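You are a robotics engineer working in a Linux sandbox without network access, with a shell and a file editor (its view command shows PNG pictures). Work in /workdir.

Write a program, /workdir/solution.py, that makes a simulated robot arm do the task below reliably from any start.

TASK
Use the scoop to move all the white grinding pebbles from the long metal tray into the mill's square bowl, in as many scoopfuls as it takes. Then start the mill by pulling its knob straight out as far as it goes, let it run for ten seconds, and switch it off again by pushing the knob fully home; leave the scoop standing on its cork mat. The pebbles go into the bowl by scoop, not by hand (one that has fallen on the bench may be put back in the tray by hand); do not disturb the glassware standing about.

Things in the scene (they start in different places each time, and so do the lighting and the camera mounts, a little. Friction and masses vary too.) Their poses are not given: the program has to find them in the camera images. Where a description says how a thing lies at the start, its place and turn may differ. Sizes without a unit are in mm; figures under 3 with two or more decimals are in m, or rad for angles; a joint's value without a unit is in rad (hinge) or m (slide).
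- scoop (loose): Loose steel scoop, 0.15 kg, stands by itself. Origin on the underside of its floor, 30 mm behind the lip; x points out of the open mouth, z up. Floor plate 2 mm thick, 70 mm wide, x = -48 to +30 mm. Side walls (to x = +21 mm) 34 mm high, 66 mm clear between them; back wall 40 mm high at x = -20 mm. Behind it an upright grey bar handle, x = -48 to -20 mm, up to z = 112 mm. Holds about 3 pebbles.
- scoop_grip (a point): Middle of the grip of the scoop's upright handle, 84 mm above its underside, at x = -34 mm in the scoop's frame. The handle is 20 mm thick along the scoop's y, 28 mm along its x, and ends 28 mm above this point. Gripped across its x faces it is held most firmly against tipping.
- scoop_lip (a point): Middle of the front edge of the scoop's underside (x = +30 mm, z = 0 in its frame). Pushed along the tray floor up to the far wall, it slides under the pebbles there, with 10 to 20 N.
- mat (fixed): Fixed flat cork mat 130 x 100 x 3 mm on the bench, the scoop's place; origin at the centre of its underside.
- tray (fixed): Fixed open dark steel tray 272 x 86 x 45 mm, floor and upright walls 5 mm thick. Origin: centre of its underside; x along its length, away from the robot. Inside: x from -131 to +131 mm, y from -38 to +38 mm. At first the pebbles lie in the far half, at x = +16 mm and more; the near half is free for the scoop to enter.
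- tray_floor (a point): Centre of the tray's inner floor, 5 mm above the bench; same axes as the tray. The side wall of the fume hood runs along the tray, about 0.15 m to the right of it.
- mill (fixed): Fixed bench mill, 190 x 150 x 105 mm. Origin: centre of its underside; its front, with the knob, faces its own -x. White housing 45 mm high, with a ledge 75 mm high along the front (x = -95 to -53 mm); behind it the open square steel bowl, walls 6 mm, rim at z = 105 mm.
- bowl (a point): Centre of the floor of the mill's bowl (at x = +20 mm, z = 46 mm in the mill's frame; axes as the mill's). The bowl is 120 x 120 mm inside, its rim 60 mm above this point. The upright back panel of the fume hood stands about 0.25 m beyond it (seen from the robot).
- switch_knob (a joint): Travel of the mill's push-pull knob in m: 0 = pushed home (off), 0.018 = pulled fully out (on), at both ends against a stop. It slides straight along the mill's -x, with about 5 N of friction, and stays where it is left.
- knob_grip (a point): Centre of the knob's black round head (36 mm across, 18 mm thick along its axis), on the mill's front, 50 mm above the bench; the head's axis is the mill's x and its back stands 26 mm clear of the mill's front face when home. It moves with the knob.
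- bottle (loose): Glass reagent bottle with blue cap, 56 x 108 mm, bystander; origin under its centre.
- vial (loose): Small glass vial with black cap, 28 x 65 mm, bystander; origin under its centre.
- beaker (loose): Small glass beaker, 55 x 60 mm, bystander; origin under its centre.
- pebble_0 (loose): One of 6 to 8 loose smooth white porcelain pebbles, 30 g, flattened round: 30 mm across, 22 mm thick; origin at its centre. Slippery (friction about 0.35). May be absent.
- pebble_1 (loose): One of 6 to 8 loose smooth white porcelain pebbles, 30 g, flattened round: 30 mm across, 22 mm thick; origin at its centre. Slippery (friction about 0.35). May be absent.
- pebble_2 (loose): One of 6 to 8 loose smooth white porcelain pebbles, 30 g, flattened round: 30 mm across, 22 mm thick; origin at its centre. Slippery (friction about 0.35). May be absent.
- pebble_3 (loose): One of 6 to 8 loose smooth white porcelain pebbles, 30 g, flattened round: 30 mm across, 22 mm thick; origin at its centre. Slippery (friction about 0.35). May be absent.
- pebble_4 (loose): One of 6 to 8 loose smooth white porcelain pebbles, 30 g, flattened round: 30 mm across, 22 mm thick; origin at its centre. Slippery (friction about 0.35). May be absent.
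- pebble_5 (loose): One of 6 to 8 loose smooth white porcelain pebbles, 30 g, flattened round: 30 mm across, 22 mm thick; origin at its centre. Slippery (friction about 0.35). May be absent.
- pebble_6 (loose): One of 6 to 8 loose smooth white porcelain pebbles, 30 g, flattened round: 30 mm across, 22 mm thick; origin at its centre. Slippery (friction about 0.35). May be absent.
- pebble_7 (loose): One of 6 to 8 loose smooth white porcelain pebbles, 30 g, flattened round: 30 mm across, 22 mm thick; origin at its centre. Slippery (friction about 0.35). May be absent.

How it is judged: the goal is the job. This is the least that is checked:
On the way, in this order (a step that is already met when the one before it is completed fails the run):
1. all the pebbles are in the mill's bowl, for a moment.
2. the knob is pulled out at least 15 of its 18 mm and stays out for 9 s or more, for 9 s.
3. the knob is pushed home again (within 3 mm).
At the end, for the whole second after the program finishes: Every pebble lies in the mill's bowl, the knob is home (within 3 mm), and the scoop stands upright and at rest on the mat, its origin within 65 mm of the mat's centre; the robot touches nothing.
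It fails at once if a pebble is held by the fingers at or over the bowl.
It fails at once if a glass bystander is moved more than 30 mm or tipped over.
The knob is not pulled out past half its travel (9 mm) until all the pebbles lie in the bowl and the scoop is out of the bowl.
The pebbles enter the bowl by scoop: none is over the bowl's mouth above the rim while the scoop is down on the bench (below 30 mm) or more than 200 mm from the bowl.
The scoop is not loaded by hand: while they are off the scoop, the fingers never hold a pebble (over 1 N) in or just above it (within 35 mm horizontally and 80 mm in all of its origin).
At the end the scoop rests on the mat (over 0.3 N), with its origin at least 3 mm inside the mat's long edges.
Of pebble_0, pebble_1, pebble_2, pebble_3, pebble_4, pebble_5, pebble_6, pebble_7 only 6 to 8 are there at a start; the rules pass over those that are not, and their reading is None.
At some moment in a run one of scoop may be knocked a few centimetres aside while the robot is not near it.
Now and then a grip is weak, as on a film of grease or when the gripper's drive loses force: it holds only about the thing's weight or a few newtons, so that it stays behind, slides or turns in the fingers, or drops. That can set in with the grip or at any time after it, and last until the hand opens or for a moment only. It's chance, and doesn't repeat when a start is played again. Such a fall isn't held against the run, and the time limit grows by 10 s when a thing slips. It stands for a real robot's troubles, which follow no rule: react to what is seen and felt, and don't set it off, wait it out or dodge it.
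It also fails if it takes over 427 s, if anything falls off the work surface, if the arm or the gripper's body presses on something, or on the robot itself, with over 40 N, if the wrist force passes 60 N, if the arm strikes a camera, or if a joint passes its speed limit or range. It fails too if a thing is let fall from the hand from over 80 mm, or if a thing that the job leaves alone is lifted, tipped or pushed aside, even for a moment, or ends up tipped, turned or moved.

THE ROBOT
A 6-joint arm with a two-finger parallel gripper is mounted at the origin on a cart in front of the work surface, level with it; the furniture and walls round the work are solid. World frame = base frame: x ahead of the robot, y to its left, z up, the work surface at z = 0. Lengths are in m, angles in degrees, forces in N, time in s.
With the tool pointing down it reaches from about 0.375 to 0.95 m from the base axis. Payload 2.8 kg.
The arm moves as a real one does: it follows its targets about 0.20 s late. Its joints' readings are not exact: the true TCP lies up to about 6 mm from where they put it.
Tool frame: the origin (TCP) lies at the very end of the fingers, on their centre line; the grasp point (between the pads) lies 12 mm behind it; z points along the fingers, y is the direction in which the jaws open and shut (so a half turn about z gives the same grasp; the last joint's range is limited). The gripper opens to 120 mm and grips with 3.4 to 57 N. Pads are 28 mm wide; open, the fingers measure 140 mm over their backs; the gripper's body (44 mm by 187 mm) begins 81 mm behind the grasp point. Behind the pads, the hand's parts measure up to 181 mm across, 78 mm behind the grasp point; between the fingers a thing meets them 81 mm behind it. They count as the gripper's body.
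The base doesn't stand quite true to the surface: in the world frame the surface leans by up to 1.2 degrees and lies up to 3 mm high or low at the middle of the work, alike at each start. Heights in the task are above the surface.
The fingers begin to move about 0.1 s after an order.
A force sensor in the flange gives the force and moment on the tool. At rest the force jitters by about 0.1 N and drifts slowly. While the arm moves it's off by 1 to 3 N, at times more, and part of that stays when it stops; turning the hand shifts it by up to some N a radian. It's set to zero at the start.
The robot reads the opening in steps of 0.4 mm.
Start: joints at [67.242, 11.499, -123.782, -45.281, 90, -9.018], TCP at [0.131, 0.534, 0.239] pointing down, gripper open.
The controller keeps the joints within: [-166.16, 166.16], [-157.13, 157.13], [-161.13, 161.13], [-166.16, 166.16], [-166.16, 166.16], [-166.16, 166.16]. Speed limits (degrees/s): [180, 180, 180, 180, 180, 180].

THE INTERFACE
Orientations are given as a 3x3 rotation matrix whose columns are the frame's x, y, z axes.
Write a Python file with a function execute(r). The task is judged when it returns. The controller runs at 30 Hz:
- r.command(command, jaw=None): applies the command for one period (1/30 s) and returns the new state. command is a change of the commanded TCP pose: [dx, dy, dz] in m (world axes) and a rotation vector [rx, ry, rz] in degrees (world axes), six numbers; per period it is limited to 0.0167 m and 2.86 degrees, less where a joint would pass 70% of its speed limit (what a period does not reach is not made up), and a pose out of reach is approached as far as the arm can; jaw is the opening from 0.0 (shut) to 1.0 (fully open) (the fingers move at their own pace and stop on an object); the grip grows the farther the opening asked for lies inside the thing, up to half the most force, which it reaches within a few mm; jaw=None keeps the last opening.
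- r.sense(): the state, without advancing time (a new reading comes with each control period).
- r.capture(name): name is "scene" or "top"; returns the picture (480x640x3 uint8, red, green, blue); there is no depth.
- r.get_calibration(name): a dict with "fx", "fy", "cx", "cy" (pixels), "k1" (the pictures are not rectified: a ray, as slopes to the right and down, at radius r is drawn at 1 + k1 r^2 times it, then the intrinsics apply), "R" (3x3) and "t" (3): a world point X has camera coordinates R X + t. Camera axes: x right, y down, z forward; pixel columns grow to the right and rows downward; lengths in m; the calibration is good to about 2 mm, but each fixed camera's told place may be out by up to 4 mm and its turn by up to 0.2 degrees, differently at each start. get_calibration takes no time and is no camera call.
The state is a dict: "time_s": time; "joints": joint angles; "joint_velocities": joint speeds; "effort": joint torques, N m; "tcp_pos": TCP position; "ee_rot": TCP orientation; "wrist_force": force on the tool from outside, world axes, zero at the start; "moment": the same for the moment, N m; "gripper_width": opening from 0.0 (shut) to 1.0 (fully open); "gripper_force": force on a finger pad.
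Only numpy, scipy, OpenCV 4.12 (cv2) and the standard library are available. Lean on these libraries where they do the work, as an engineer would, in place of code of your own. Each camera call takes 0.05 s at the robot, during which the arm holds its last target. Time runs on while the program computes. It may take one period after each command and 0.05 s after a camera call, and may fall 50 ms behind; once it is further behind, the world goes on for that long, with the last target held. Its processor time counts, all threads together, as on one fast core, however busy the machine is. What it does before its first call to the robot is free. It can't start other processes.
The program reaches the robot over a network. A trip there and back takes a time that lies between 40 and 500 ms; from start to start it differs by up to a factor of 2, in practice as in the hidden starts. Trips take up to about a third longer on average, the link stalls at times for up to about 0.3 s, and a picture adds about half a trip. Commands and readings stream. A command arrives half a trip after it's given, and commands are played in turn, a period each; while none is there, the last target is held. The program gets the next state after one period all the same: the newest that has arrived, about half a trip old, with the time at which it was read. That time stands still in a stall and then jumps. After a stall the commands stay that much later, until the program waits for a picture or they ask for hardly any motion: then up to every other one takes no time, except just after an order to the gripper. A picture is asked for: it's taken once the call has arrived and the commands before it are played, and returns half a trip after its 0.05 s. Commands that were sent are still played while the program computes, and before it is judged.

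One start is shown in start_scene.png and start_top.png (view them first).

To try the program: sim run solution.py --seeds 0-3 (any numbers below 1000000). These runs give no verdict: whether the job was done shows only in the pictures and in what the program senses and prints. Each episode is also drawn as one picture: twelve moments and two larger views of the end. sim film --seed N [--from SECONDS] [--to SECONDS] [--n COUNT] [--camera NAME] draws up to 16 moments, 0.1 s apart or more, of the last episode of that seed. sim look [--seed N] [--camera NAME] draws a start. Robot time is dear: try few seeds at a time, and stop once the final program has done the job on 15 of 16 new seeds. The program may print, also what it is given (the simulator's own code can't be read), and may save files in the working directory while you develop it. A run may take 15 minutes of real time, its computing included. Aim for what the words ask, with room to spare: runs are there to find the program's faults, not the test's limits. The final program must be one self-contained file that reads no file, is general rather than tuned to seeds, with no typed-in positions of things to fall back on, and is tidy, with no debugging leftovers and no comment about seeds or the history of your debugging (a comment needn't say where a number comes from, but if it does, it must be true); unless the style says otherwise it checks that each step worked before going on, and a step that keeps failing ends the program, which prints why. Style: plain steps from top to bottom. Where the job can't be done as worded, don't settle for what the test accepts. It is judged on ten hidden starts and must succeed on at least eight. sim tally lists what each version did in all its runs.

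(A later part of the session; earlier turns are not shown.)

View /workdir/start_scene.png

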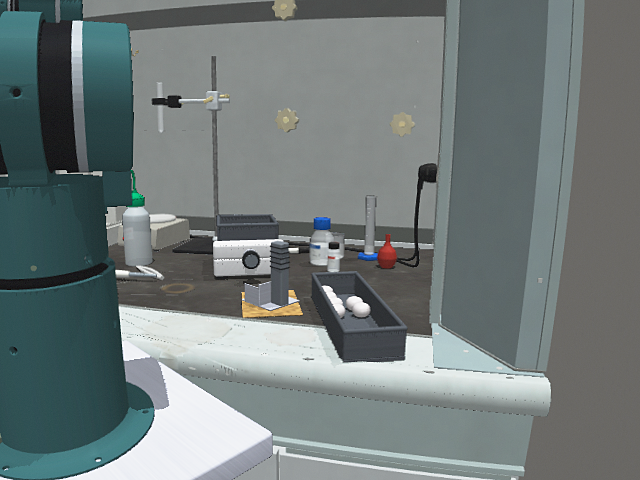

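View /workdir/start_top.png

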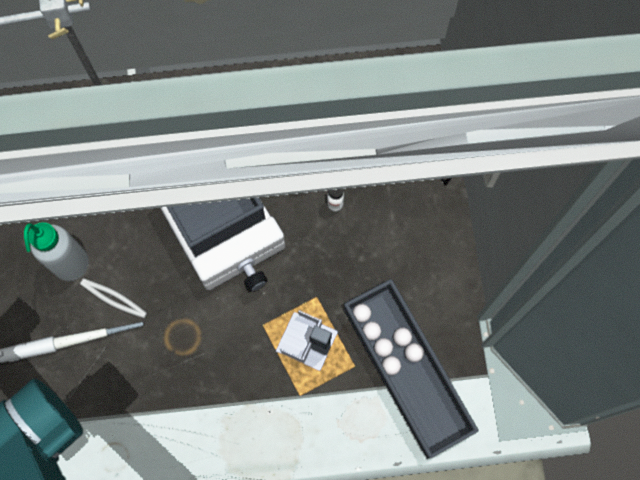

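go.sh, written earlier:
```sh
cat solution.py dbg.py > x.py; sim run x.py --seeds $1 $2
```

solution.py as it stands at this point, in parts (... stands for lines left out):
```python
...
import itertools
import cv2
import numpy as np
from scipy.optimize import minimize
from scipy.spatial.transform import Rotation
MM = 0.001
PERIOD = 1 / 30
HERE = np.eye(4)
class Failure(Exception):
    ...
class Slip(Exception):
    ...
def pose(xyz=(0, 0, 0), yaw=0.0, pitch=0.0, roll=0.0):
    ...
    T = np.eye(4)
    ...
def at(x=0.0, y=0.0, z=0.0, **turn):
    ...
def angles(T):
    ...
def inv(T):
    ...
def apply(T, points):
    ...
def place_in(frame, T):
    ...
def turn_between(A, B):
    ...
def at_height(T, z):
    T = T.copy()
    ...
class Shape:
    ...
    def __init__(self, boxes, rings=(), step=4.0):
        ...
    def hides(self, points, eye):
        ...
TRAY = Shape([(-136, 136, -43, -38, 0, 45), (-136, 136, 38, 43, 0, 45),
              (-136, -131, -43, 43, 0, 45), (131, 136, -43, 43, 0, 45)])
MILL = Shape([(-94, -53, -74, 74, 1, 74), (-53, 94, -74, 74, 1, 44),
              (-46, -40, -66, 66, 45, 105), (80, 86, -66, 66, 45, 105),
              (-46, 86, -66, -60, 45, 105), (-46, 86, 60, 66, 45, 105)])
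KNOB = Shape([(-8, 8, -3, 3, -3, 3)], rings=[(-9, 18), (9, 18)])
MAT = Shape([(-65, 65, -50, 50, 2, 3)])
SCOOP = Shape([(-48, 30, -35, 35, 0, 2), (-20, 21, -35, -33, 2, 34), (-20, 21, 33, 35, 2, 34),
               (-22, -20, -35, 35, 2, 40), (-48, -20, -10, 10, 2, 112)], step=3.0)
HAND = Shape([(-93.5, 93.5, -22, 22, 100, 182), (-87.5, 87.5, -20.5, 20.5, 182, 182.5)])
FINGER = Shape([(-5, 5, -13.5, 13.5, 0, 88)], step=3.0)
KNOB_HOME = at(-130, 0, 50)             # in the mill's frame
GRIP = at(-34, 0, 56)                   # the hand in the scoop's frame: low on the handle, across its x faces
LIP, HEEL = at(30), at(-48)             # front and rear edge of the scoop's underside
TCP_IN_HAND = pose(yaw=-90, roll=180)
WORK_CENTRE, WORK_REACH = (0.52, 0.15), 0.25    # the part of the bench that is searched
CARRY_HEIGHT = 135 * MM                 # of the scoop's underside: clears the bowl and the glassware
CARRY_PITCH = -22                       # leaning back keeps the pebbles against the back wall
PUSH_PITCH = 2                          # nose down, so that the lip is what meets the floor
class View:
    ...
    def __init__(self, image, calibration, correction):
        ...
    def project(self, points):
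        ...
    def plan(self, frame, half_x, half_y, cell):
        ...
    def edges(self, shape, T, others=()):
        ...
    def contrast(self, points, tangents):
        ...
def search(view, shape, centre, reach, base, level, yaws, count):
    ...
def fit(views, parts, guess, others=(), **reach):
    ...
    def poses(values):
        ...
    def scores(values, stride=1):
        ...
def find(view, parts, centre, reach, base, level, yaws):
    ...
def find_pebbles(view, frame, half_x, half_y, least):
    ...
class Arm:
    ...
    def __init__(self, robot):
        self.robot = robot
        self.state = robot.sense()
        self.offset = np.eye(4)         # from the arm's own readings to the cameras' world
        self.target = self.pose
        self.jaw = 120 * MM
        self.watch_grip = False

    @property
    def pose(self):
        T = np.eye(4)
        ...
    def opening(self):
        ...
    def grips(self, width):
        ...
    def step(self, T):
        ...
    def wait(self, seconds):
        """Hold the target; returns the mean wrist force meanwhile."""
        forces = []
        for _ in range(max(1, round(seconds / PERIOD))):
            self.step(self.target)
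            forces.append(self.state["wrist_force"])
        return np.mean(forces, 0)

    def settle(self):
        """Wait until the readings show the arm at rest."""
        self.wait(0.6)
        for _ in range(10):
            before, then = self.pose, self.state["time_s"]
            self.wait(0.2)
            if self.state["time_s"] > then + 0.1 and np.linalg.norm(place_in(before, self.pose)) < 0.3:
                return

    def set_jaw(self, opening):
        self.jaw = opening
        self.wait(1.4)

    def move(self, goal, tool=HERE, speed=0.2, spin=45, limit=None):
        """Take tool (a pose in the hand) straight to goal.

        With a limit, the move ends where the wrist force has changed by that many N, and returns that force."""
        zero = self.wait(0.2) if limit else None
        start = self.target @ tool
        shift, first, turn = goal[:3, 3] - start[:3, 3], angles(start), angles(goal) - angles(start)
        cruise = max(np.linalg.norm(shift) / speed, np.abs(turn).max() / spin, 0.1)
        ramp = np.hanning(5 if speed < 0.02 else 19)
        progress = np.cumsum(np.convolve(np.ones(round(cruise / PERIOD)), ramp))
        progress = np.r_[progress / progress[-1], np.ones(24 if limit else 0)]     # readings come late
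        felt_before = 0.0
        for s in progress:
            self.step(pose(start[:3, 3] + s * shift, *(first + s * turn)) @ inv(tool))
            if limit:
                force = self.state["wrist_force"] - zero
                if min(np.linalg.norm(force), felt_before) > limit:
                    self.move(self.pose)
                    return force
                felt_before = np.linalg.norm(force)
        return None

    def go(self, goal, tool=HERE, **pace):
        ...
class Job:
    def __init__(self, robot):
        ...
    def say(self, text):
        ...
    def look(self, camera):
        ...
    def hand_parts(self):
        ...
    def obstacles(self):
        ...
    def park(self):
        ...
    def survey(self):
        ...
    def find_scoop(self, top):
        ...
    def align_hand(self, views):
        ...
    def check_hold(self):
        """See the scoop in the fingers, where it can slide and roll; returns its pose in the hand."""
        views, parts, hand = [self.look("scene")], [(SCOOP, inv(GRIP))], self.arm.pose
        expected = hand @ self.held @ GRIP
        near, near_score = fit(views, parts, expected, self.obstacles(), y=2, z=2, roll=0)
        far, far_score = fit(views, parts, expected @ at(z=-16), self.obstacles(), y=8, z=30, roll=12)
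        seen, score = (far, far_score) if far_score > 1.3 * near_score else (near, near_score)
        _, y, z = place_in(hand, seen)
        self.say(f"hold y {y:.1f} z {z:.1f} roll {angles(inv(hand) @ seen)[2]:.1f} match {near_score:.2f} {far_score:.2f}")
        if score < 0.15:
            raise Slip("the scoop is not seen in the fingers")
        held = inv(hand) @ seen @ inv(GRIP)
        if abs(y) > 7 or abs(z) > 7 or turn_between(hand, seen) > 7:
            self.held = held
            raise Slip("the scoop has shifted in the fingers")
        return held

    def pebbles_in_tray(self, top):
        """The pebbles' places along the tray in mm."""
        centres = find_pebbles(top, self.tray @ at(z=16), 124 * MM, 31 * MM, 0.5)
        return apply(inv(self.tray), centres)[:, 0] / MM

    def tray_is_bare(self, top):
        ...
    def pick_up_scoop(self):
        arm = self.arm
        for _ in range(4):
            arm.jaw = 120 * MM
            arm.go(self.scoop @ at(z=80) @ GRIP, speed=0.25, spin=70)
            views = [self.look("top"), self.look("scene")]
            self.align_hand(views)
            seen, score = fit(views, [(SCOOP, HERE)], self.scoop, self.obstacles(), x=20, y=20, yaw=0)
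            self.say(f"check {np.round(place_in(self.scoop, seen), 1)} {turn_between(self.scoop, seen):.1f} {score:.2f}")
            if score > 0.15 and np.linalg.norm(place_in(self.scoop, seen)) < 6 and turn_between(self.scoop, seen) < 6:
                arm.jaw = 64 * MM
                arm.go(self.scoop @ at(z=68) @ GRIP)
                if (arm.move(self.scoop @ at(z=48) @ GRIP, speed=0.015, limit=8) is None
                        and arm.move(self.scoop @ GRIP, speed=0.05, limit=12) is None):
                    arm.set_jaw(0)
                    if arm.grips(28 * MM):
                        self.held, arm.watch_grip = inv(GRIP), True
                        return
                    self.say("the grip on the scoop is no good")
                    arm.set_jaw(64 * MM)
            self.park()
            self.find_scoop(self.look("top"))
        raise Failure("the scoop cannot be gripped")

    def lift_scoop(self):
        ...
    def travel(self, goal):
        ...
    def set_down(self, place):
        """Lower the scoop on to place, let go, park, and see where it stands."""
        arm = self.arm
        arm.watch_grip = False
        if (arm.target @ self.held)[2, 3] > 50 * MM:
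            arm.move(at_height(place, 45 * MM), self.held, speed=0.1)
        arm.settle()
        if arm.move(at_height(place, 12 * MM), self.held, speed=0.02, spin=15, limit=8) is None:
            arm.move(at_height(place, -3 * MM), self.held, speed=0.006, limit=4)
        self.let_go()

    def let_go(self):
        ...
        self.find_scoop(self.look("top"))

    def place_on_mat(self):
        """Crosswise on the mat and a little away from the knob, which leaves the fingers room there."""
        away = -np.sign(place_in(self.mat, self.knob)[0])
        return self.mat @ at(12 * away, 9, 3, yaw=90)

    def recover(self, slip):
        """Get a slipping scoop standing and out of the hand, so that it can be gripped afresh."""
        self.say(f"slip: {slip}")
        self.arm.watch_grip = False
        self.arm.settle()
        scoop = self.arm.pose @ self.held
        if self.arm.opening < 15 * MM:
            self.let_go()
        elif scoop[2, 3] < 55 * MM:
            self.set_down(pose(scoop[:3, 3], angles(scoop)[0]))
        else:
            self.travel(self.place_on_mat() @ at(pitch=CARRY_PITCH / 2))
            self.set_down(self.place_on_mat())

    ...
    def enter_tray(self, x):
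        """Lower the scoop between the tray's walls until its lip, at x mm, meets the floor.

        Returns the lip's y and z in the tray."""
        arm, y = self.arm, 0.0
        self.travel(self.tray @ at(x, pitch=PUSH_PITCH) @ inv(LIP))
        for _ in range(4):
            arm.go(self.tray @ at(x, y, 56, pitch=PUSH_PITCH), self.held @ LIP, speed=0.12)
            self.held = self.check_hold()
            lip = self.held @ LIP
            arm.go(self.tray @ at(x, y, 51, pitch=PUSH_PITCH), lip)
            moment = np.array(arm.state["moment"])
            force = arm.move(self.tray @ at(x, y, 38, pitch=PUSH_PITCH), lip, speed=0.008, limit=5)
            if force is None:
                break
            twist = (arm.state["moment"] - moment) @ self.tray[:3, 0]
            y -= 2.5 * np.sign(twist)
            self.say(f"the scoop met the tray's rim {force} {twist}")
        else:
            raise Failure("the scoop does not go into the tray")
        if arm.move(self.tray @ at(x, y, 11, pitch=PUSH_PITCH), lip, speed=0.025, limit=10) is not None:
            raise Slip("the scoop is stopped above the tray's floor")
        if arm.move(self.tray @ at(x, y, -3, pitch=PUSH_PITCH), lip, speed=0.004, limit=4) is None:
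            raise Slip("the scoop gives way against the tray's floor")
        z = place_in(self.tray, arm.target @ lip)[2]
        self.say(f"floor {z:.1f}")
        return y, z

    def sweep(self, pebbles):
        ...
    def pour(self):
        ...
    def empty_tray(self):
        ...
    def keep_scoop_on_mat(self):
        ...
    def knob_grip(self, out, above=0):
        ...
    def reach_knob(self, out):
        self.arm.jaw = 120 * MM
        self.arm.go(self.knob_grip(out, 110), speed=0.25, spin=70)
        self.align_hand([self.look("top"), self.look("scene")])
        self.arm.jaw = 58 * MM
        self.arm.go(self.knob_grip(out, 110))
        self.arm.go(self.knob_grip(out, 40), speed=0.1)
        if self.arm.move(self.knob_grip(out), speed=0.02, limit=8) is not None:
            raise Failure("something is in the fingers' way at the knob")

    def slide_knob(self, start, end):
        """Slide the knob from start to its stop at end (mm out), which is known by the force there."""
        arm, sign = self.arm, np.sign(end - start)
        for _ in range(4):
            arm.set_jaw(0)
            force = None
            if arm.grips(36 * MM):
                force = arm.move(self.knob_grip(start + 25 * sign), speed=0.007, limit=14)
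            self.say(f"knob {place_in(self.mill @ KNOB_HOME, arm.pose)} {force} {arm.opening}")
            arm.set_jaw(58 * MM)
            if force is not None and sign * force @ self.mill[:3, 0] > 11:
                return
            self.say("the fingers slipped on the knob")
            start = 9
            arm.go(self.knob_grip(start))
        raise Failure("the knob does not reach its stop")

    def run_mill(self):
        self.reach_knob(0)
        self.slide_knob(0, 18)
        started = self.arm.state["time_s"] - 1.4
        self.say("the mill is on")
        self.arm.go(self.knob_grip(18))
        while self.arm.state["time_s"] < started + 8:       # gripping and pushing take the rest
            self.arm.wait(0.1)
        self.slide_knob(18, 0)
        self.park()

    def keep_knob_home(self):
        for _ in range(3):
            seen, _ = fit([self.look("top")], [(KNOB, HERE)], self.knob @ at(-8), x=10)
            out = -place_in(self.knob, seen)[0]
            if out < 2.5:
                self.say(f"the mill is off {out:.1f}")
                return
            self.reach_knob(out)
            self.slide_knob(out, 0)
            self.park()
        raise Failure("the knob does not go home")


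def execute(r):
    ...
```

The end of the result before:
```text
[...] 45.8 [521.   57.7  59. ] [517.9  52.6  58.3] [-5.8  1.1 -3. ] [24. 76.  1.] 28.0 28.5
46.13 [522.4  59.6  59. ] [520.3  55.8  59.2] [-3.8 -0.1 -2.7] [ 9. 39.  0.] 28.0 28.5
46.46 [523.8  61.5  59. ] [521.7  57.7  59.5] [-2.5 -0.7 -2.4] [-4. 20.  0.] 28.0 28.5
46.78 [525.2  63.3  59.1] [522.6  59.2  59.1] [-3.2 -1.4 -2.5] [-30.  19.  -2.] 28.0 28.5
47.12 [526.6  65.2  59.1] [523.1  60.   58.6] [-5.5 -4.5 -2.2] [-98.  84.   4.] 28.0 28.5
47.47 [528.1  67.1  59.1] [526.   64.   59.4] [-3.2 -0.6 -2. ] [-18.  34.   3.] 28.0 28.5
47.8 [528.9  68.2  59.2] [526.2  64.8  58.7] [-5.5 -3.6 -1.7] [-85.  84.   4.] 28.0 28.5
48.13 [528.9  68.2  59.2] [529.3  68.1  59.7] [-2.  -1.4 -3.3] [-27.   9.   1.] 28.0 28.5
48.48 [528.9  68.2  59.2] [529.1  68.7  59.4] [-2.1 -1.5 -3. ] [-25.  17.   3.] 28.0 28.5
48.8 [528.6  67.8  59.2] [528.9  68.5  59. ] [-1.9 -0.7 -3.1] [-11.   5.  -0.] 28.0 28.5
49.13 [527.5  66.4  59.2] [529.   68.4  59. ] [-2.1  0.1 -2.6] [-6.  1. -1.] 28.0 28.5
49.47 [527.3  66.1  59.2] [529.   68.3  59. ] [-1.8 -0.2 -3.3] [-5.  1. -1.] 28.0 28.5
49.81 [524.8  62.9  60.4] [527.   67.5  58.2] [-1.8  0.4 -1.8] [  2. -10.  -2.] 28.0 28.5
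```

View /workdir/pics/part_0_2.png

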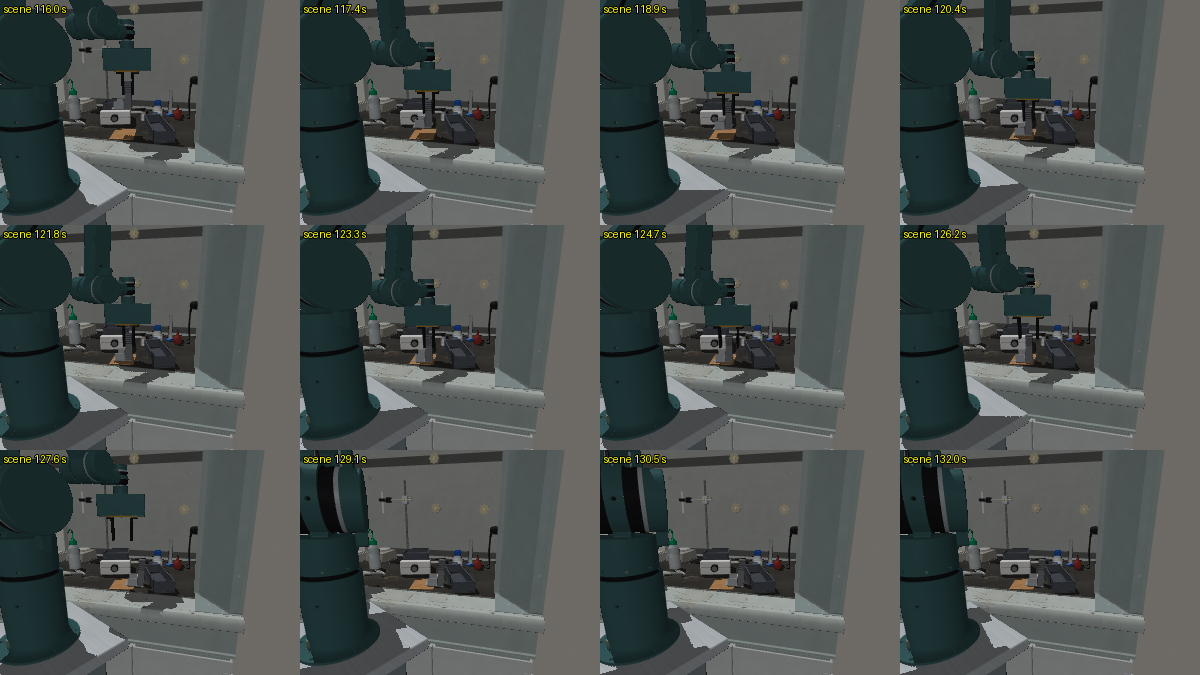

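```bash
cd /workdir; python3 - <<'E'
s=open('solution.py').read()
def rep(a,b):
    global s
    assert s.count(a)==1,a
    s=s.replace(a,b)
def between(a,b,new):
    global s
    i=s.index(a);j=s.index(b,i);s=s[:i]+new+s[j:]
rep("        self.watch_grip = False\n\n    @property\n    def pose","        self.watch_grip = False\n        self.zero = np.zeros(3)         # the wrist force when last at rest in free air\n\n    @property\n    def pose")
between("    def settle(self):","    def set_jaw",'''    def settle(self):
        """Wait in free air until the readings show the arm at rest, and take the wrist force as zero."""
        self.wait(0.6)
        for _ in range(10):
            before, then = self.pose, self.state["time_s"]
            self.zero = self.wait(0.2)
            if self.state["time_s"] > then + 0.1 and np.linalg.norm(place_in(before, self.pose)) < 0.3:
                return

''')
between("    def move(self, goal","    def go(",'''    def move(self, goal, tool=HERE, speed=0.2, spin=45, limit=None, along=None):
        """Take tool (a pose in the hand) straight to goal; returns whether it was stopped on the way.

        It is stopped where the wrist force (or its part along a given direction) passes limit."""
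        start = self.target @ tool
        shift, first, turn = goal[:3, 3] - start[:3, 3], angles(start), angles(goal) - angles(start)
        cruise = max(np.linalg.norm(shift) / speed, np.abs(turn).max() / spin, 0.1)
        ramp = np.hanning(5 if speed < 0.03 else 19)
        progress = np.cumsum(np.convolve(np.ones(round(cruise / PERIOD)), ramp))
        progress = np.r_[progress / progress[-1], np.ones(24 if limit else 0)]     # readings come late
        felt = [0.0]
        for s in progress:
            self.step(pose(start[:3, 3] + s * shift, *(first + s * turn)) @ inv(tool))
            force = self.state["wrist_force"] - self.zero
            felt.append(np.linalg.norm(force) if along is None else force @ along)
            if limit and min(felt[-2:]) > limit:
                self.move(self.pose, speed=0.029)
                return True
        return False

''')
between("        near, near_score","    def pebbles_in_tray",'''        near, near_score = fit(views, parts, expected, self.obstacles(), y=2, z=2)
        far, far_score = fit(views, parts, expected @ at(z=-16), self.obstacles(), y=8, z=30, roll=12)
        seen, score = (far, far_score) if far_score > 1.3 * near_score else (near, near_score)
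        drawn = [views[0].project(apply(T @ inv(GRIP), SCOOP.points)) for T in (hand, seen)]
        pixels = np.linalg.norm(drawn[1] - drawn[0], axis=1).max()
        self.say(f"hold {place_in(hand, near).round(1)} {place_in(hand, far).round(1)} roll {angles(inv(hand) @ far)[2]:.1f} px {pixels:.1f} match {near_score:.2f} {far_score:.2f}")
        if score < 0.15:
            raise Slip("the scoop is not seen in the fingers")
        held = inv(hand) @ seen @ inv(GRIP)
        if pixels > 5:
            self.held = held
            raise Slip("the scoop has shifted in the fingers")
        return held

''')
rep("score > 0.15 and np","score > 0.1 and np")
rep('''                if (arm.move(self.scoop @ at(z=48) @ GRIP, speed=0.015, limit=8) is None
                        and arm.move(self.scoop @ GRIP, speed=0.05, limit=12) is None):''','''                if not (arm.move(self.scoop @ at(z=50) @ GRIP, speed=0.012, limit=8)
                        or arm.move(self.scoop @ GRIP, speed=0.05, limit=12)):''')
rep("arm.go(self.scoop @ at(z=68) @ GRIP)","arm.go(self.scoop @ at(z=64) @ GRIP)")
rep("if arm.move(at_height(place, 12 * MM), self.held, speed=0.02, spin=15, limit=8) is None:","if not arm.move(at_height(place, 11 * MM), self.held, speed=0.02, spin=15, limit=8):")
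rep("speed=0.006, limit=4","speed=0.005, limit=4")
rep("arm.move(at_height(place, 45 * MM), self.held, speed=0.1)","arm.move(at_height(place, 30 * MM), self.held, speed=0.1)")
between('        """Crosswise','    def recover','''        """Crosswise on the mat, and far enough from the knob to leave the fingers room there."""
        knob = place_in(self.mat, self.knob)
        away = -np.sign(knob[0]) * np.clip(100 - np.hypot(*knob[:2]), 0, 20)
        return self.mat @ at(away, 9, 3, yaw=90)

''')
between("            force = arm.move(self.tray @ at(x, y, 38","    def pour(",'''            if not arm.move(self.tray @ at(x, y, 39, pitch=PUSH_PITCH), lip, speed=0.007, limit=5):
                break
            twist = (arm.state["moment"] - moment) @ self.tray[:3, 0]
            y -= 2.5 * np.sign(twist)
            self.say(f"the scoop met the tray's rim {twist}")
        else:
            raise Failure("the scoop does not go into the tray")
        if arm.move(self.tray @ at(x, y, 10, pitch=PUSH_PITCH), lip, speed=0.025, limit=10):
            raise Slip("the scoop is stopped above the tray's floor")
        if not arm.move(self.tray @ at(x, y, -3, pitch=PUSH_PITCH), lip, speed=0.004, limit=4):
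            raise Slip("the scoop gives way against the tray's floor")
        z = place_in(self.tray, arm.target @ lip)[2] + 0.5
        self.say(f"floor {z:.1f}")
        arm.move(self.tray @ at(x, y, z + 4, pitch=PUSH_PITCH), lip, speed=0.029)       # takes the load off the lip
        arm.move(self.tray @ at(x + 6, y, z, pitch=PUSH_PITCH), lip, speed=0.012)
        arm.wait(0.3)
        return y, z

    def sweep(self, pebbles):
        """Push the scoop under the pebbles, leaving room at the far wall for those that it cannot hold.

        Returns whether the lip came near enough to that wall to be under the last of them."""
        start = min([*pebbles, 85]) - 22
        if start < -50:
            raise Failure("a pebble lies too near the tray's near wall to get the scoop behind it")
        rows_left = np.ceil(max(len(pebbles) - 4, 0) / 2)
        end = 132 - 30 * rows_left if rows_left or len(pebbles) < 3 else 126
        y, z = self.enter_tray(start)
        self.loaded = True
        arm, lip = self.arm, self.held @ LIP
        a = arm.move(self.tray @ at(max(end - 25, start + 6), y, z, pitch=PUSH_PITCH), lip, speed=0.012, limit=12)
        b = arm.move(self.tray @ at(end, y, z, pitch=PUSH_PITCH), lip, speed=0.006, limit=18)
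        reached = place_in(self.tray, arm.pose @ lip)[0]
        self.say(f"pushed to {reached:.0f} of {end} {a} {b}")
        arm.move(self.tray @ at(reached - 3, y, z, pitch=PUSH_PITCH), lip)
        return reached > 118

''')
rep("speed=0.02, limit=8) is not None:","speed=0.02, limit=8):")
between("    def slide_knob","    def keep_knob_home",'''    def slide_knob(self, start, end):
        """Slide the knob from start to its stop at end (mm out), which is known by the force there."""
        arm, sign, speed = self.arm, np.sign(end - start), 0.006
        for _ in range(4):
            arm.set_jaw(0)
            stopped = arm.grips(36 * MM) and arm.move(self.knob_grip(start + abs(end - start) * sign + 5 * sign), speed=speed,
                                                      limit=10, along=sign * self.mill[:3, 0])
            self.say(f"knob {place_in(self.mill @ KNOB_HOME, arm.pose)} {stopped} {arm.opening}")
            arm.set_jaw(58 * MM)
            if stopped:
                return
            self.say("the fingers slipped on the knob")
            start, end, speed = 9, 9 + 18 * sign, 0.0035        # the knob may now be anywhere in its travel
            arm.go(self.knob_grip(start))
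        raise Failure("the knob does not reach its stop")

    def run_mill(self):
        self.reach_knob(0)
        self.slide_knob(0, 18)
        started = self.arm.state["time_s"] - 1.4
        self.say("the mill is on")
        self.arm.go(self.knob_grip(18))
        while self.arm.state["time_s"] < started + 8:       # gripping and pushing take the rest
            self.arm.wait(0.1)
        self.slide_knob(18, 0)
        self.park()

''')
open('solution.py','w').write(s)
E
cat >> dbg.py <<'E'
_say=Job.say
def say(self,t):
    _say(self,t+f'   [F {PEAK[0]:.0f}]');PEAK[0]=0
Job.say=say
PEAK=[0]
_step=Arm.step
def step(self,T):
    PEAK[0]=max(PEAK[0],np.linalg.norm(self.state['wrist_force']));_step(self,T)
Arm.step=step
E
time sh go.sh 3-8
```

```text
seed 3: ran (247.52 s, 6.54 s of it while the program computed)
  peaks (forces smoothed over 0.04 s; joint_speed as a share of its limit): {'wrist_N': 45.54, 'joint_speed': 0.32}
  printed:
    log f95920
      0.0 s  scoop at [0.403 0.137], turned 97 degrees (match 0.51)   [F 0]
      0.0 s  7 pebbles seen in the tray   [F 0]
      8.5 s  hand offset [ 2.5 -0.8  2.9] mm (match 0.58)   [F 3]
      8.5 s  check [ 0.6 -1.5  0. ] 0.5 0.14   [F 0]
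     19.1 s  hold [ 0.  -1.   0.3] [ 0.  -0.9  0.3] roll 0.4 px 0.5 match 0.32 0.32   [F 4]
     24.9 s  hold [0.  1.4 2.4] [0.  3.5 2.8] roll -2.4 px 1.6 match 0.33 0.33   [F 4]
     34.1 s  floor 5.5   [F 11]
     45.1 s  pushed to 73 of 72.0 False False   [F 16]
     50.6 s  hold [0.  1.1 1.8] [0.  3.8 2.8] roll -2.0 px 1.0 match 0.29 0.33   [F 5]
     55.4 s  hold [0.  2.1 1. ] [ 0.  -1.  -5.6] roll 5.4 px 1.2 match 0.27 0.28   [F 5]
     63.9 s  3 pebbles seen in the tray   [F 5]
     68.1 s  hold [0.  1.6 2.4] [0.  1.5 2.4] roll 0.5 px 1.5 match 0.26 0.25   [F 4]
     77.6 s  floor 5.0   [F 7]
     87.6 s  pushed to 122 of 126 False False   [F 17]
     93.0 s  hold [0.  1.7 1.1] [-0.   4.1  1.5] roll -1.7 px 1.0 match 0.34 0.33   [F 17]
     97.9 s  hold [0.  2.1 1.1] [ 0.  -2.6  1.9] roll 4.0 px 1.2 match 0.28 0.31   [F 5]
    106.2 s  0 pebbles seen in the tray   [F 6]
    110.7 s  hold [0.  1.4 1. ] [0.  3.2 1.4] roll -2.0 px 0.9 match 0.34 0.32   [F 4]
    120.6 s  floor 3.6   [F 9]
    131.1 s  pushed to 130 of 132.0 False False   [F 15]
    136.5 s  hold [0.  1.7 1.1] [0.  4.4 1.5] roll -2.6 px 0.9 match 0.33 0.32   [F 7]
    141.4 s  hold [0.  2.1 0.4] [ 0.  -2.7  0.9] roll 4.1 px 1.1 match 0.23 0.27   [F 4]
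    149.8 s  0 pebbles seen in the tray   [F 4]
    166.6 s  scoop at [0.351 0.134], turned 133 degrees (match 0.52)   [F 19]
    166.6 s  scoop at [0.351 0.134], turned 133 degrees (match 0.52)   [F 0]
    172.0 s  hand offset [ 2.8 -1.1  2.2] mm (match 0.63)   [F 3]
    172.0 s  check [-0.7  0.4  0. ] 0.2 0.30   [F 0]
    182.8 s  hold [ 0.  -4.5 -1.1] [ 0.  -3.8 -0.6] roll -1.2 px 0.7 match 0.36 0.37   [F 3]
    199.2 s  scoop at [0.395 0.135], turned 139 degrees (match 0.49)   [F 22]
    199.2 s  scoop at [0.395 0.135], turned 139 degrees (match 0.49)   [F 0]
    204.2 s  hand offset [ 1.7 -0.4  2.8] mm (match 0.62)   [F 3]
    218.2 s  knob [-17.69870553   0.98897423 -11.75693549] False 0.03550632911392405   [F 15]
    219.6 s  the fingers slipped on the knob   [F 15]
    224.4 s  knob [ -9.03889325   0.96808759 -11.8540476 ] True 0.03550632911392405   [F 27]
    225.8 s  the mill is on   [F 31]
    238.2 s  knob [  0.12688521   0.60453907 -12.70948592] True 0.03550632911392405   [F 42]
    244.5 s  the mill is off 0.1   [F 45]
    244.5 s  scoop at [0.395 0.135], turned 139 degrees (match 0.49)   [F 0]
    244.5 s  done   [F 0]
seed 4: ran (225.85 s, 5.28 s of it while the program computed)
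  peaks (forces smoothed over 0.04 s; joint_speed as a share of its limit): {'wrist_N': 31.04, 'joint_speed': 0.33}
  printed:
    log d8c0d7
      0.0 s  scoop at [0.382 0.2  ], turned 69 degrees (match 0.51)   [F 0]
      0.0 s  6 pebbles seen in the tray   [F 0]
      8.3 s  hand offset [-1.7  2.1  3.1] mm (match 0.49)   [F 6]
      8.3 s  check [0.8 1.3 0. ] 1.3 0.24   [F 0]
     18.8 s  hold [-0.   0.8  1. ] [-0.   1.1  1. ] roll -0.1 px 0.7 match 0.36 0.35   [F 6]
     24.4 s  hold [ 0.  -0.5  1.7] [ 0.  -0.2  1.8] roll -0.4 px 1.2 match 0.42 0.42   [F 7]
     32.9 s  floor 7.2   [F 10]
     46.4 s  pushed to 102 of 102.0 False False   [F 11]
     51.8 s  hold [ 0.  -0.6  0.3] [ 0.  -0.4  0.2] roll -0.3 px 0.4 match 0.33 0.32   [F 6]
     57.1 s  hold [0.  2.6 1.7] [ 0.   3.6 -6.7] roll 1.0 px 1.6 match 0.33 0.31   [F 6]
     65.5 s  2 pebbles seen in the tray   [F 7]
     70.0 s  hold [ 0.  -0.5  1.5] [ 0.  -0.3  1.4] roll -0.2 px 1.0 match 0.36 0.34   [F 7]
     79.0 s  floor 5.6   [F 9]
     89.5 s  pushed to 130 of 132.0 False False   [F 12]
     94.9 s  hold [-0.  -0.5 -0.7] [ 0.  -0.2 -0.7] roll -0.3 px 0.5 match 0.41 0.39   [F 6]
    100.0 s  hold [-0.   2.9  0.8] [-0.   3.6 -6.7] roll 1.4 px 1.5 match 0.32 0.31   [F 6]
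    108.4 s  0 pebbles seen in the tray   [F 7]
    124.8 s  scoop at [0.369 0.181], turned 144 degrees (match 0.49)   [F 21]
    124.8 s  scoop at [0.369 0.181], turned 144 degrees (match 0.49)   [F 0]
    129.7 s  hand offset [-2.3  2.2  3.3] mm (match 0.58)   [F 3]
    143.4 s  knob [-17.89475379   0.35442427 -11.54192131] True 0.03550632911392405   [F 24]
    144.8 s  the mill is on   [F 25]
    157.0 s  knob [  0.0812394    0.04699464 -12.38452857] True 0.03550632911392405   [F 23]
    167.0 s  hand offset [-2.3  2.1  3.2] mm (match 0.61)   [F 27]
    177.2 s  knob [-17.0764365   -0.04330653 -12.11259486] True 0.0351325782811459   [F 25]
    187.2 s  hand offset [-2.5  2.   3.4] mm (match 0.62)   [F 31]
    197.4 s  knob [-17.09621551   0.08168384 -12.12982611] True 0.0351325782811459   [F 24]
    207.4 s  hand offset [-2.2  2.2  3. ] mm (match 0.61)   [F 30]
    217.7 s  knob [-17.122185     0.0583017  -12.12628563] True 0.0351325782811459   [F 23]
    224.1 s  stopped: the knob does not go home   [F 30]
seed 5: ran (139.23 s, 4.59 s of it while the program computed)
  peaks (forces smoothed over 0.04 s; joint_speed as a share of its limit): {'wrist_N': 52.24, 'joint_speed': 0.33}
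  printed:
    log 70f401
      0.0 s  scoop at [0.335 0.283], turned 96 degrees (match 0.52)   [F 0]
      0.0 s  8 pebbles seen in the tray   [F 0]
      7.6 s  hand offset [1.2 1.6 2.7] mm (match 0.57)   [F 4]
      7.6 s  check [-0.5  0.8  0. ] 2.3 0.22   [F 0]
     18.0 s  hold [-0.   0.   1.1] [-0.   0.1  1.3] roll 0.7 px 0.6 match 0.33 0.34   [F 5]
     23.7 s  hold [-0.   0.1  2.2] [-0.  -0.4  2.1] roll 0.8 px 1.5 match 0.37 0.38   [F 5]
     32.0 s  floor 7.3   [F 10]
     43.1 s  pushed to 72 of 72.0 False False   [F 13]
     48.5 s  hold [-0.  -0.4  0.3] [0.  0.2 0.1] roll -0.4 px 0.3 match 0.36 0.35   [F 5]
     53.6 s  hold [0.  2.1 0.6] [0.  1.8 0.5] roll 1.4 px 1.1 match 0.38 0.36   [F 6]
     61.9 s  4 pebbles seen in the tray   [F 6]
     66.1 s  hold [0.  0.4 1.5] [0.  0.3 1.7] roll 0.6 px 0.9 match 0.34 0.34   [F 5]
     75.0 s  floor 5.6   [F 8]
     85.1 s  pushed to 122 of 126 False False   [F 15]
     90.5 s  hold [0.  0.1 0.1] [0.  2.6 0.6] roll -2.8 px 0.1 match 0.49 0.45   [F 15]
     95.2 s  hold [0.  1.8 2. ] [0.  1.6 1.5] roll 1.5 px 1.4 match 0.37 0.35   [F 6]
    103.5 s  0 pebbles seen in the tray   [F 6]
    119.2 s  scoop at [0.406 0.259], turned 138 degrees (match 0.46)   [F 20]
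    119.2 s  scoop at [0.406 0.259], turned 138 degrees (match 0.46)   [F 0]
    123.9 s  hand offset [0.9 1.2 3.5] mm (match 0.65)   [F 3]
    123.9 s  check [-1.5 -2.   0. ] 4.0 0.25   [F 0]
    137.7 s  stopped: the arm does not reach a pose that it needs   [F 53]
seed 6: stopped at 140.26 s: the force at the wrist passed 60 N (140.26 s, 4.31 s of it while the program computed)
  peaks (forces smoothed over 0.04 s; joint_speed as a share of its limit): {'wrist_N': 61.44, 'joint_speed': 0.32}
  printed:
    log 3ae1e7
      0.0 s  scoop at [0.353 0.209], turned 108 degrees (match 0.49)   [F 0]
      0.0 s  6 pebbles seen in the tray   [F 0]
      8.2 s  hand offset [2.6 0.9 2.5] mm (match 0.57)   [F 4]
      8.2 s  check [-0.2  0.7  0. ] 0.6 0.28   [F 0]
     19.0 s  hold [ 0.  -0.2  0.6] [-0.  -0.6  0.4] roll 1.0 px 0.4 match 0.46 0.47   [F 4]
     25.1 s  hold [-0.  -0.5  1.5] [-0.  -0.7  2.5] roll 0.8 px 1.1 match 0.47 0.47   [F 5]
     34.1 s  floor 5.7   [F 12]
     47.7 s  pushed to 100 of 102.0 False False   [F 18]
     53.0 s  hold [-0.  -0.4  1.4] [ 0.  -0.5  1.6] roll 0.5 px 0.8 match 0.39 0.39   [F 11]
     58.8 s  hold [-0.   2.3  1.1] [-0.   1.6  1.6] roll 1.5 px 1.3 match 0.35 0.33   [F 6]
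     67.3 s  2 pebbles seen in the tray   [F 7]
     72.2 s  hold [-0.   0.3  2. ] [-0.  -0.1  2.8] roll 1.4 px 1.2 match 0.40 0.40   [F 6]
     81.5 s  floor 5.3   [F 13]
     92.0 s  pushed to 130 of 132.0 False False   [F 19]
     97.4 s  hold [-0.  -0.2  1.1] [-0.  -0.2  1.2] roll 0.0 px 0.6 match 0.42 0.39   [F 10]
    103.2 s  hold [-0.   2.2  1.5] [ 0.   2.7 -5.2] roll 2.1 px 1.4 match 0.30 0.32   [F 7]
    111.7 s  0 pebbles seen in the tray   [F 6]
    128.4 s  scoop at [0.358 0.243], turned 168 degrees (match 0.51)   [F 22]
    128.4 s  scoop at [0.359 0.243], turned 167 degrees (match 0.51)   [F 0]
    133.3 s  hand offset [2.6 1.4 3. ] mm (match 0.51)   [F 3]
    133.3 s  check [-0. -0.  0.] 0.7 0.32   [F 0]
seed 7: ran (240.79 s, 6.27 s of it while the program computed)
  peaks (forces smoothed over 0.04 s; joint_speed as a share of its limit): {'wrist_N': 34.93, 'joint_speed': 0.34}
  printed:
    log dae595
      0.0 s  scoop at [0.403 0.186], turned 67 degrees (match 0.50)   [F 0]
      0.0 s  7 pebbles seen in the tray   [F 0]
      8.6 s  hand offset [2.7 1.6 3.2] mm (match 0.54)   [F 4]
      8.6 s  check [-0.1 -0.5  0. ] 0.3 0.17   [F 0]
     19.1 s  hold [ 0.  -0.1  1.4] [ 0.  -0.1  1.3] roll 0.3 px 0.8 match 0.28 0.28   [F 4]
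     20.7 s  slip: the fingers are 28 mm apart with 11 N   [F 4]
     36.9 s  scoop at [0.333 0.202], turned 126 degrees (match 0.59)   [F 21]
     36.9 s  7 pebbles seen in the tray   [F 0]
     41.4 s  hand offset [2.6 1.  3.8] mm (match 0.56)   [F 3]
     41.4 s  check [-0.3 -0.6  0. ] 0.6 0.26   [F 0]
     52.0 s  hold [ 0.  -0.3  0.5] [-0.  -0.2  0.6] roll 0.3 px 0.3 match 0.25 0.26   [F 3]
     58.4 s  hold [0.  0.9 2.4] [0.  0.1 3.4] roll 2.0 px 1.7 match 0.28 0.28   [F 4]
     67.0 s  floor 6.9   [F 10]
     78.0 s  pushed to 72 of 72.0 False False   [F 16]
     83.4 s  hold [-0.   0.1  1.4] [-0.  -0.1  1.2] roll 0.6 px 0.8 match 0.35 0.34   [F 8]
     89.4 s  hold [-0.   3.   2.6] [0.  2.1 2.2] roll 2.8 px 1.9 match 0.22 0.23   [F 6]
     97.7 s  5 pebbles seen in the tray   [F 5]
    102.5 s  hold [0.  0.9 2.7] [0.  0.8 2. ] roll 0.5 px 1.8 match 0.29 0.29   [F 4]
    111.2 s  floor 6.5   [F 10]
    118.5 s  pushed to 85 of 102.0 False True   [F 25]
    123.9 s  hold [0.  0.6 1.8] [0.  0.3 1.6] roll 0.5 px 1.0 match 0.36 0.36   [F 27]
    129.8 s  hold [0.  2.9 2.7] [-0.   2.3  1.4] roll 3.4 px 1.9 match 0.23 0.23   [F 6]
    138.2 s  4 pebbles seen in the tray   [F 5]
    143.1 s  hold [0.  1.1 2.2] [0.  1.2 2.5] roll 1.0 px 1.5 match 0.29 0.30   [F 4]
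    152.0 s  floor 5.9   [F 9]
    163.4 s  pushed to 119 of 126 True False   [F 21]
    168.8 s  hold [0.  0.7 1. ] [0.  3.  1.3] roll -1.8 px 0.6 match 0.38 0.34   [F 20]
    174.4 s  hold [0.  3.2 3.2] [0.  2.1 2.2] roll 2.3 px 2.2 match 0.25 0.25   [F 6]
    182.8 s  0 pebbles seen in the tray   [F 6]
    199.1 s  scoop at [0.385 0.184], turned 132 degrees (match 0.48)   [F 20]
    199.1 s  scoop at [0.385 0.184], turned 132 degrees (match 0.48)   [F 0]
    204.0 s  hand offset [2.3 1.3 4.6] mm (match 0.53)   [F 3]
    217.7 s  knob [-18.09415196  -0.45021306 -11.49921233] True 0.03550632911392405   [F 31]
    219.1 s  the mill is on   [F 31]
    231.6 s  knob [ -0.03706502  -0.70145826 -12.50816418] True 0.03550632911392405   [F 31]
    237.9 s  the mill is off -0.3   [F 36]
    237.9 s  scoop at [0.385 0.184], turned 132 degrees (match 0.48)   [F 0]
    237.9 s  done   [F 0]
seed 8: ran (255.61 s, 6.55 s of it while the program computed)
  peaks (forces smoothed over 0.04 s; joint_speed as a share of its limit): {'wrist_N': 40.84, 'joint_speed': 0.33}
  printed:
    log c122ec
      0.0 s  scoop at [0.418 0.119], turned 61 degrees (match 0.57)   [F 0]
      0.0 s  7 pebbles seen in the tray   [F 0]
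      8.7 s  hand offset [1.7 1.  2.8] mm (match 0.54)   [F 8]
      8.7 s  check [ 1.6 -0.8  0. ] 1.1 0.19   [F 0]
     19.2 s  hold [0.  0.5 1. ] [0.  2.8 1.3] roll -2.8 px 0.7 match 0.38 0.39   [F 7]
     24.6 s  hold [0.  0.6 2.5] [0.  0.5 2.6] roll 0.7 px 1.5 match 0.42 0.41   [F 8]
     33.7 s  floor 6.2   [F 11]
     44.8 s  pushed to 73 of 72.0 False False   [F 14]
     50.1 s  hold [0.  0.9 3.6] [0.  1.4 4.1] roll 0.2 px 1.8 match 0.35 0.34   [F 9]
     55.6 s  hold [0.  3.6 1.1] [ 0.  -0.9  2. ] roll 2.9 px 1.9 match 0.28 0.30   [F 8]
     64.0 s  4 pebbles seen in the tray   [F 9]
     68.5 s  hold [0.  1.2 2.7] [0.  1.1 2.7] roll 0.9 px 1.6 match 0.37 0.36   [F 9]
     77.6 s  floor 5.1   [F 11]
     87.7 s  pushed to 122 of 126 False False   [F 15]
     93.0 s  hold [0.  1.1 2. ] [0.  1.2 2.1] roll 0.3 px 1.0 match 0.48 0.43   [F 13]
     98.3 s  hold [0.  0.6 3.4] [ 0.  -1.   2.3] roll 2.3 px 1.6 match 0.27 0.29   [F 8]
    106.7 s  0 pebbles seen in the tray   [F 9]
    122.7 s  scoop at [0.436 0.173], turned 139 degrees (match 0.56)   [F 22]
    122.7 s  scoop at [0.436 0.173], turned 140 degrees (match 0.56)   [F 0]
    127.8 s  hand offset [0.9 1.5 3.2] mm (match 0.59)   [F 3]
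    127.8 s  check [ 1.  -0.4  0. ] 1.0 0.21   [F 0]
    138.6 s  hold [ 0.   0.7 -0.4] [0.  3.1 1.2] roll -2.6 px 0.3 match 0.40 0.40   [F 3]
    154.7 s  scoop at [0.415 0.136], turned 132 degrees (match 0.51)   [F 18]
    154.7 s  scoop at [0.415 0.136], turned 132 degrees (match 0.51)   [F 0]
    159.6 s  hand offset [0.9 1.5 2.9] mm (match 0.57)   [F 3]
    173.2 s  knob [-17.92291931   0.41187225 -11.56730814] True 0.03550632911392405   [F 27]
    174.7 s  the mill is on   [F 27]
    186.8 s  knob [ 6.91333429e-03  1.63822946e-01 -1.24810276e+01] True 0.03550632911392405   [F 29]
    196.8 s  hand offset [1.2 1.6 2.8] mm (match 0.59)   [F 32]
    207.1 s  knob [-16.97461628   0.06521642 -12.25019365] True 0.0351325782811459   [F 38]
    217.1 s  hand offset [1.1 1.6 2.8] mm (match 0.59)   [F 41]
    227.3 s  knob [-16.96978547   0.16112013 -12.04937397] True 0.0351325782811459   [F 20]
    237.5 s  hand offset [1.1 1.6 3.1] mm (match 0.59)   [F 28]
    247.6 s  knob [-16.93334061   0.11451831 -12.18771988] True 0.0351325782811459   [F 31]
    253.9 s  stopped: the knob does not go home   [F 35]
seed 3 drawn, picture: /workdir/pics/film_53_3.png
seed 4 drawn, picture: /workdir/pics/film_53_4.png
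seed 5 drawn, picture: /workdir/pics/film_53_5.png
seed 6 drawn, picture: /workdir/pics/film_53_6.png
seed 7 drawn, picture: /workdir/pics/film_53_7.png
seed 8 drawn, picture: /workdir/pics/film_53_8.png
6 run

real	7m29.875s
user	0m0.030s
sys	0m0.006s
```

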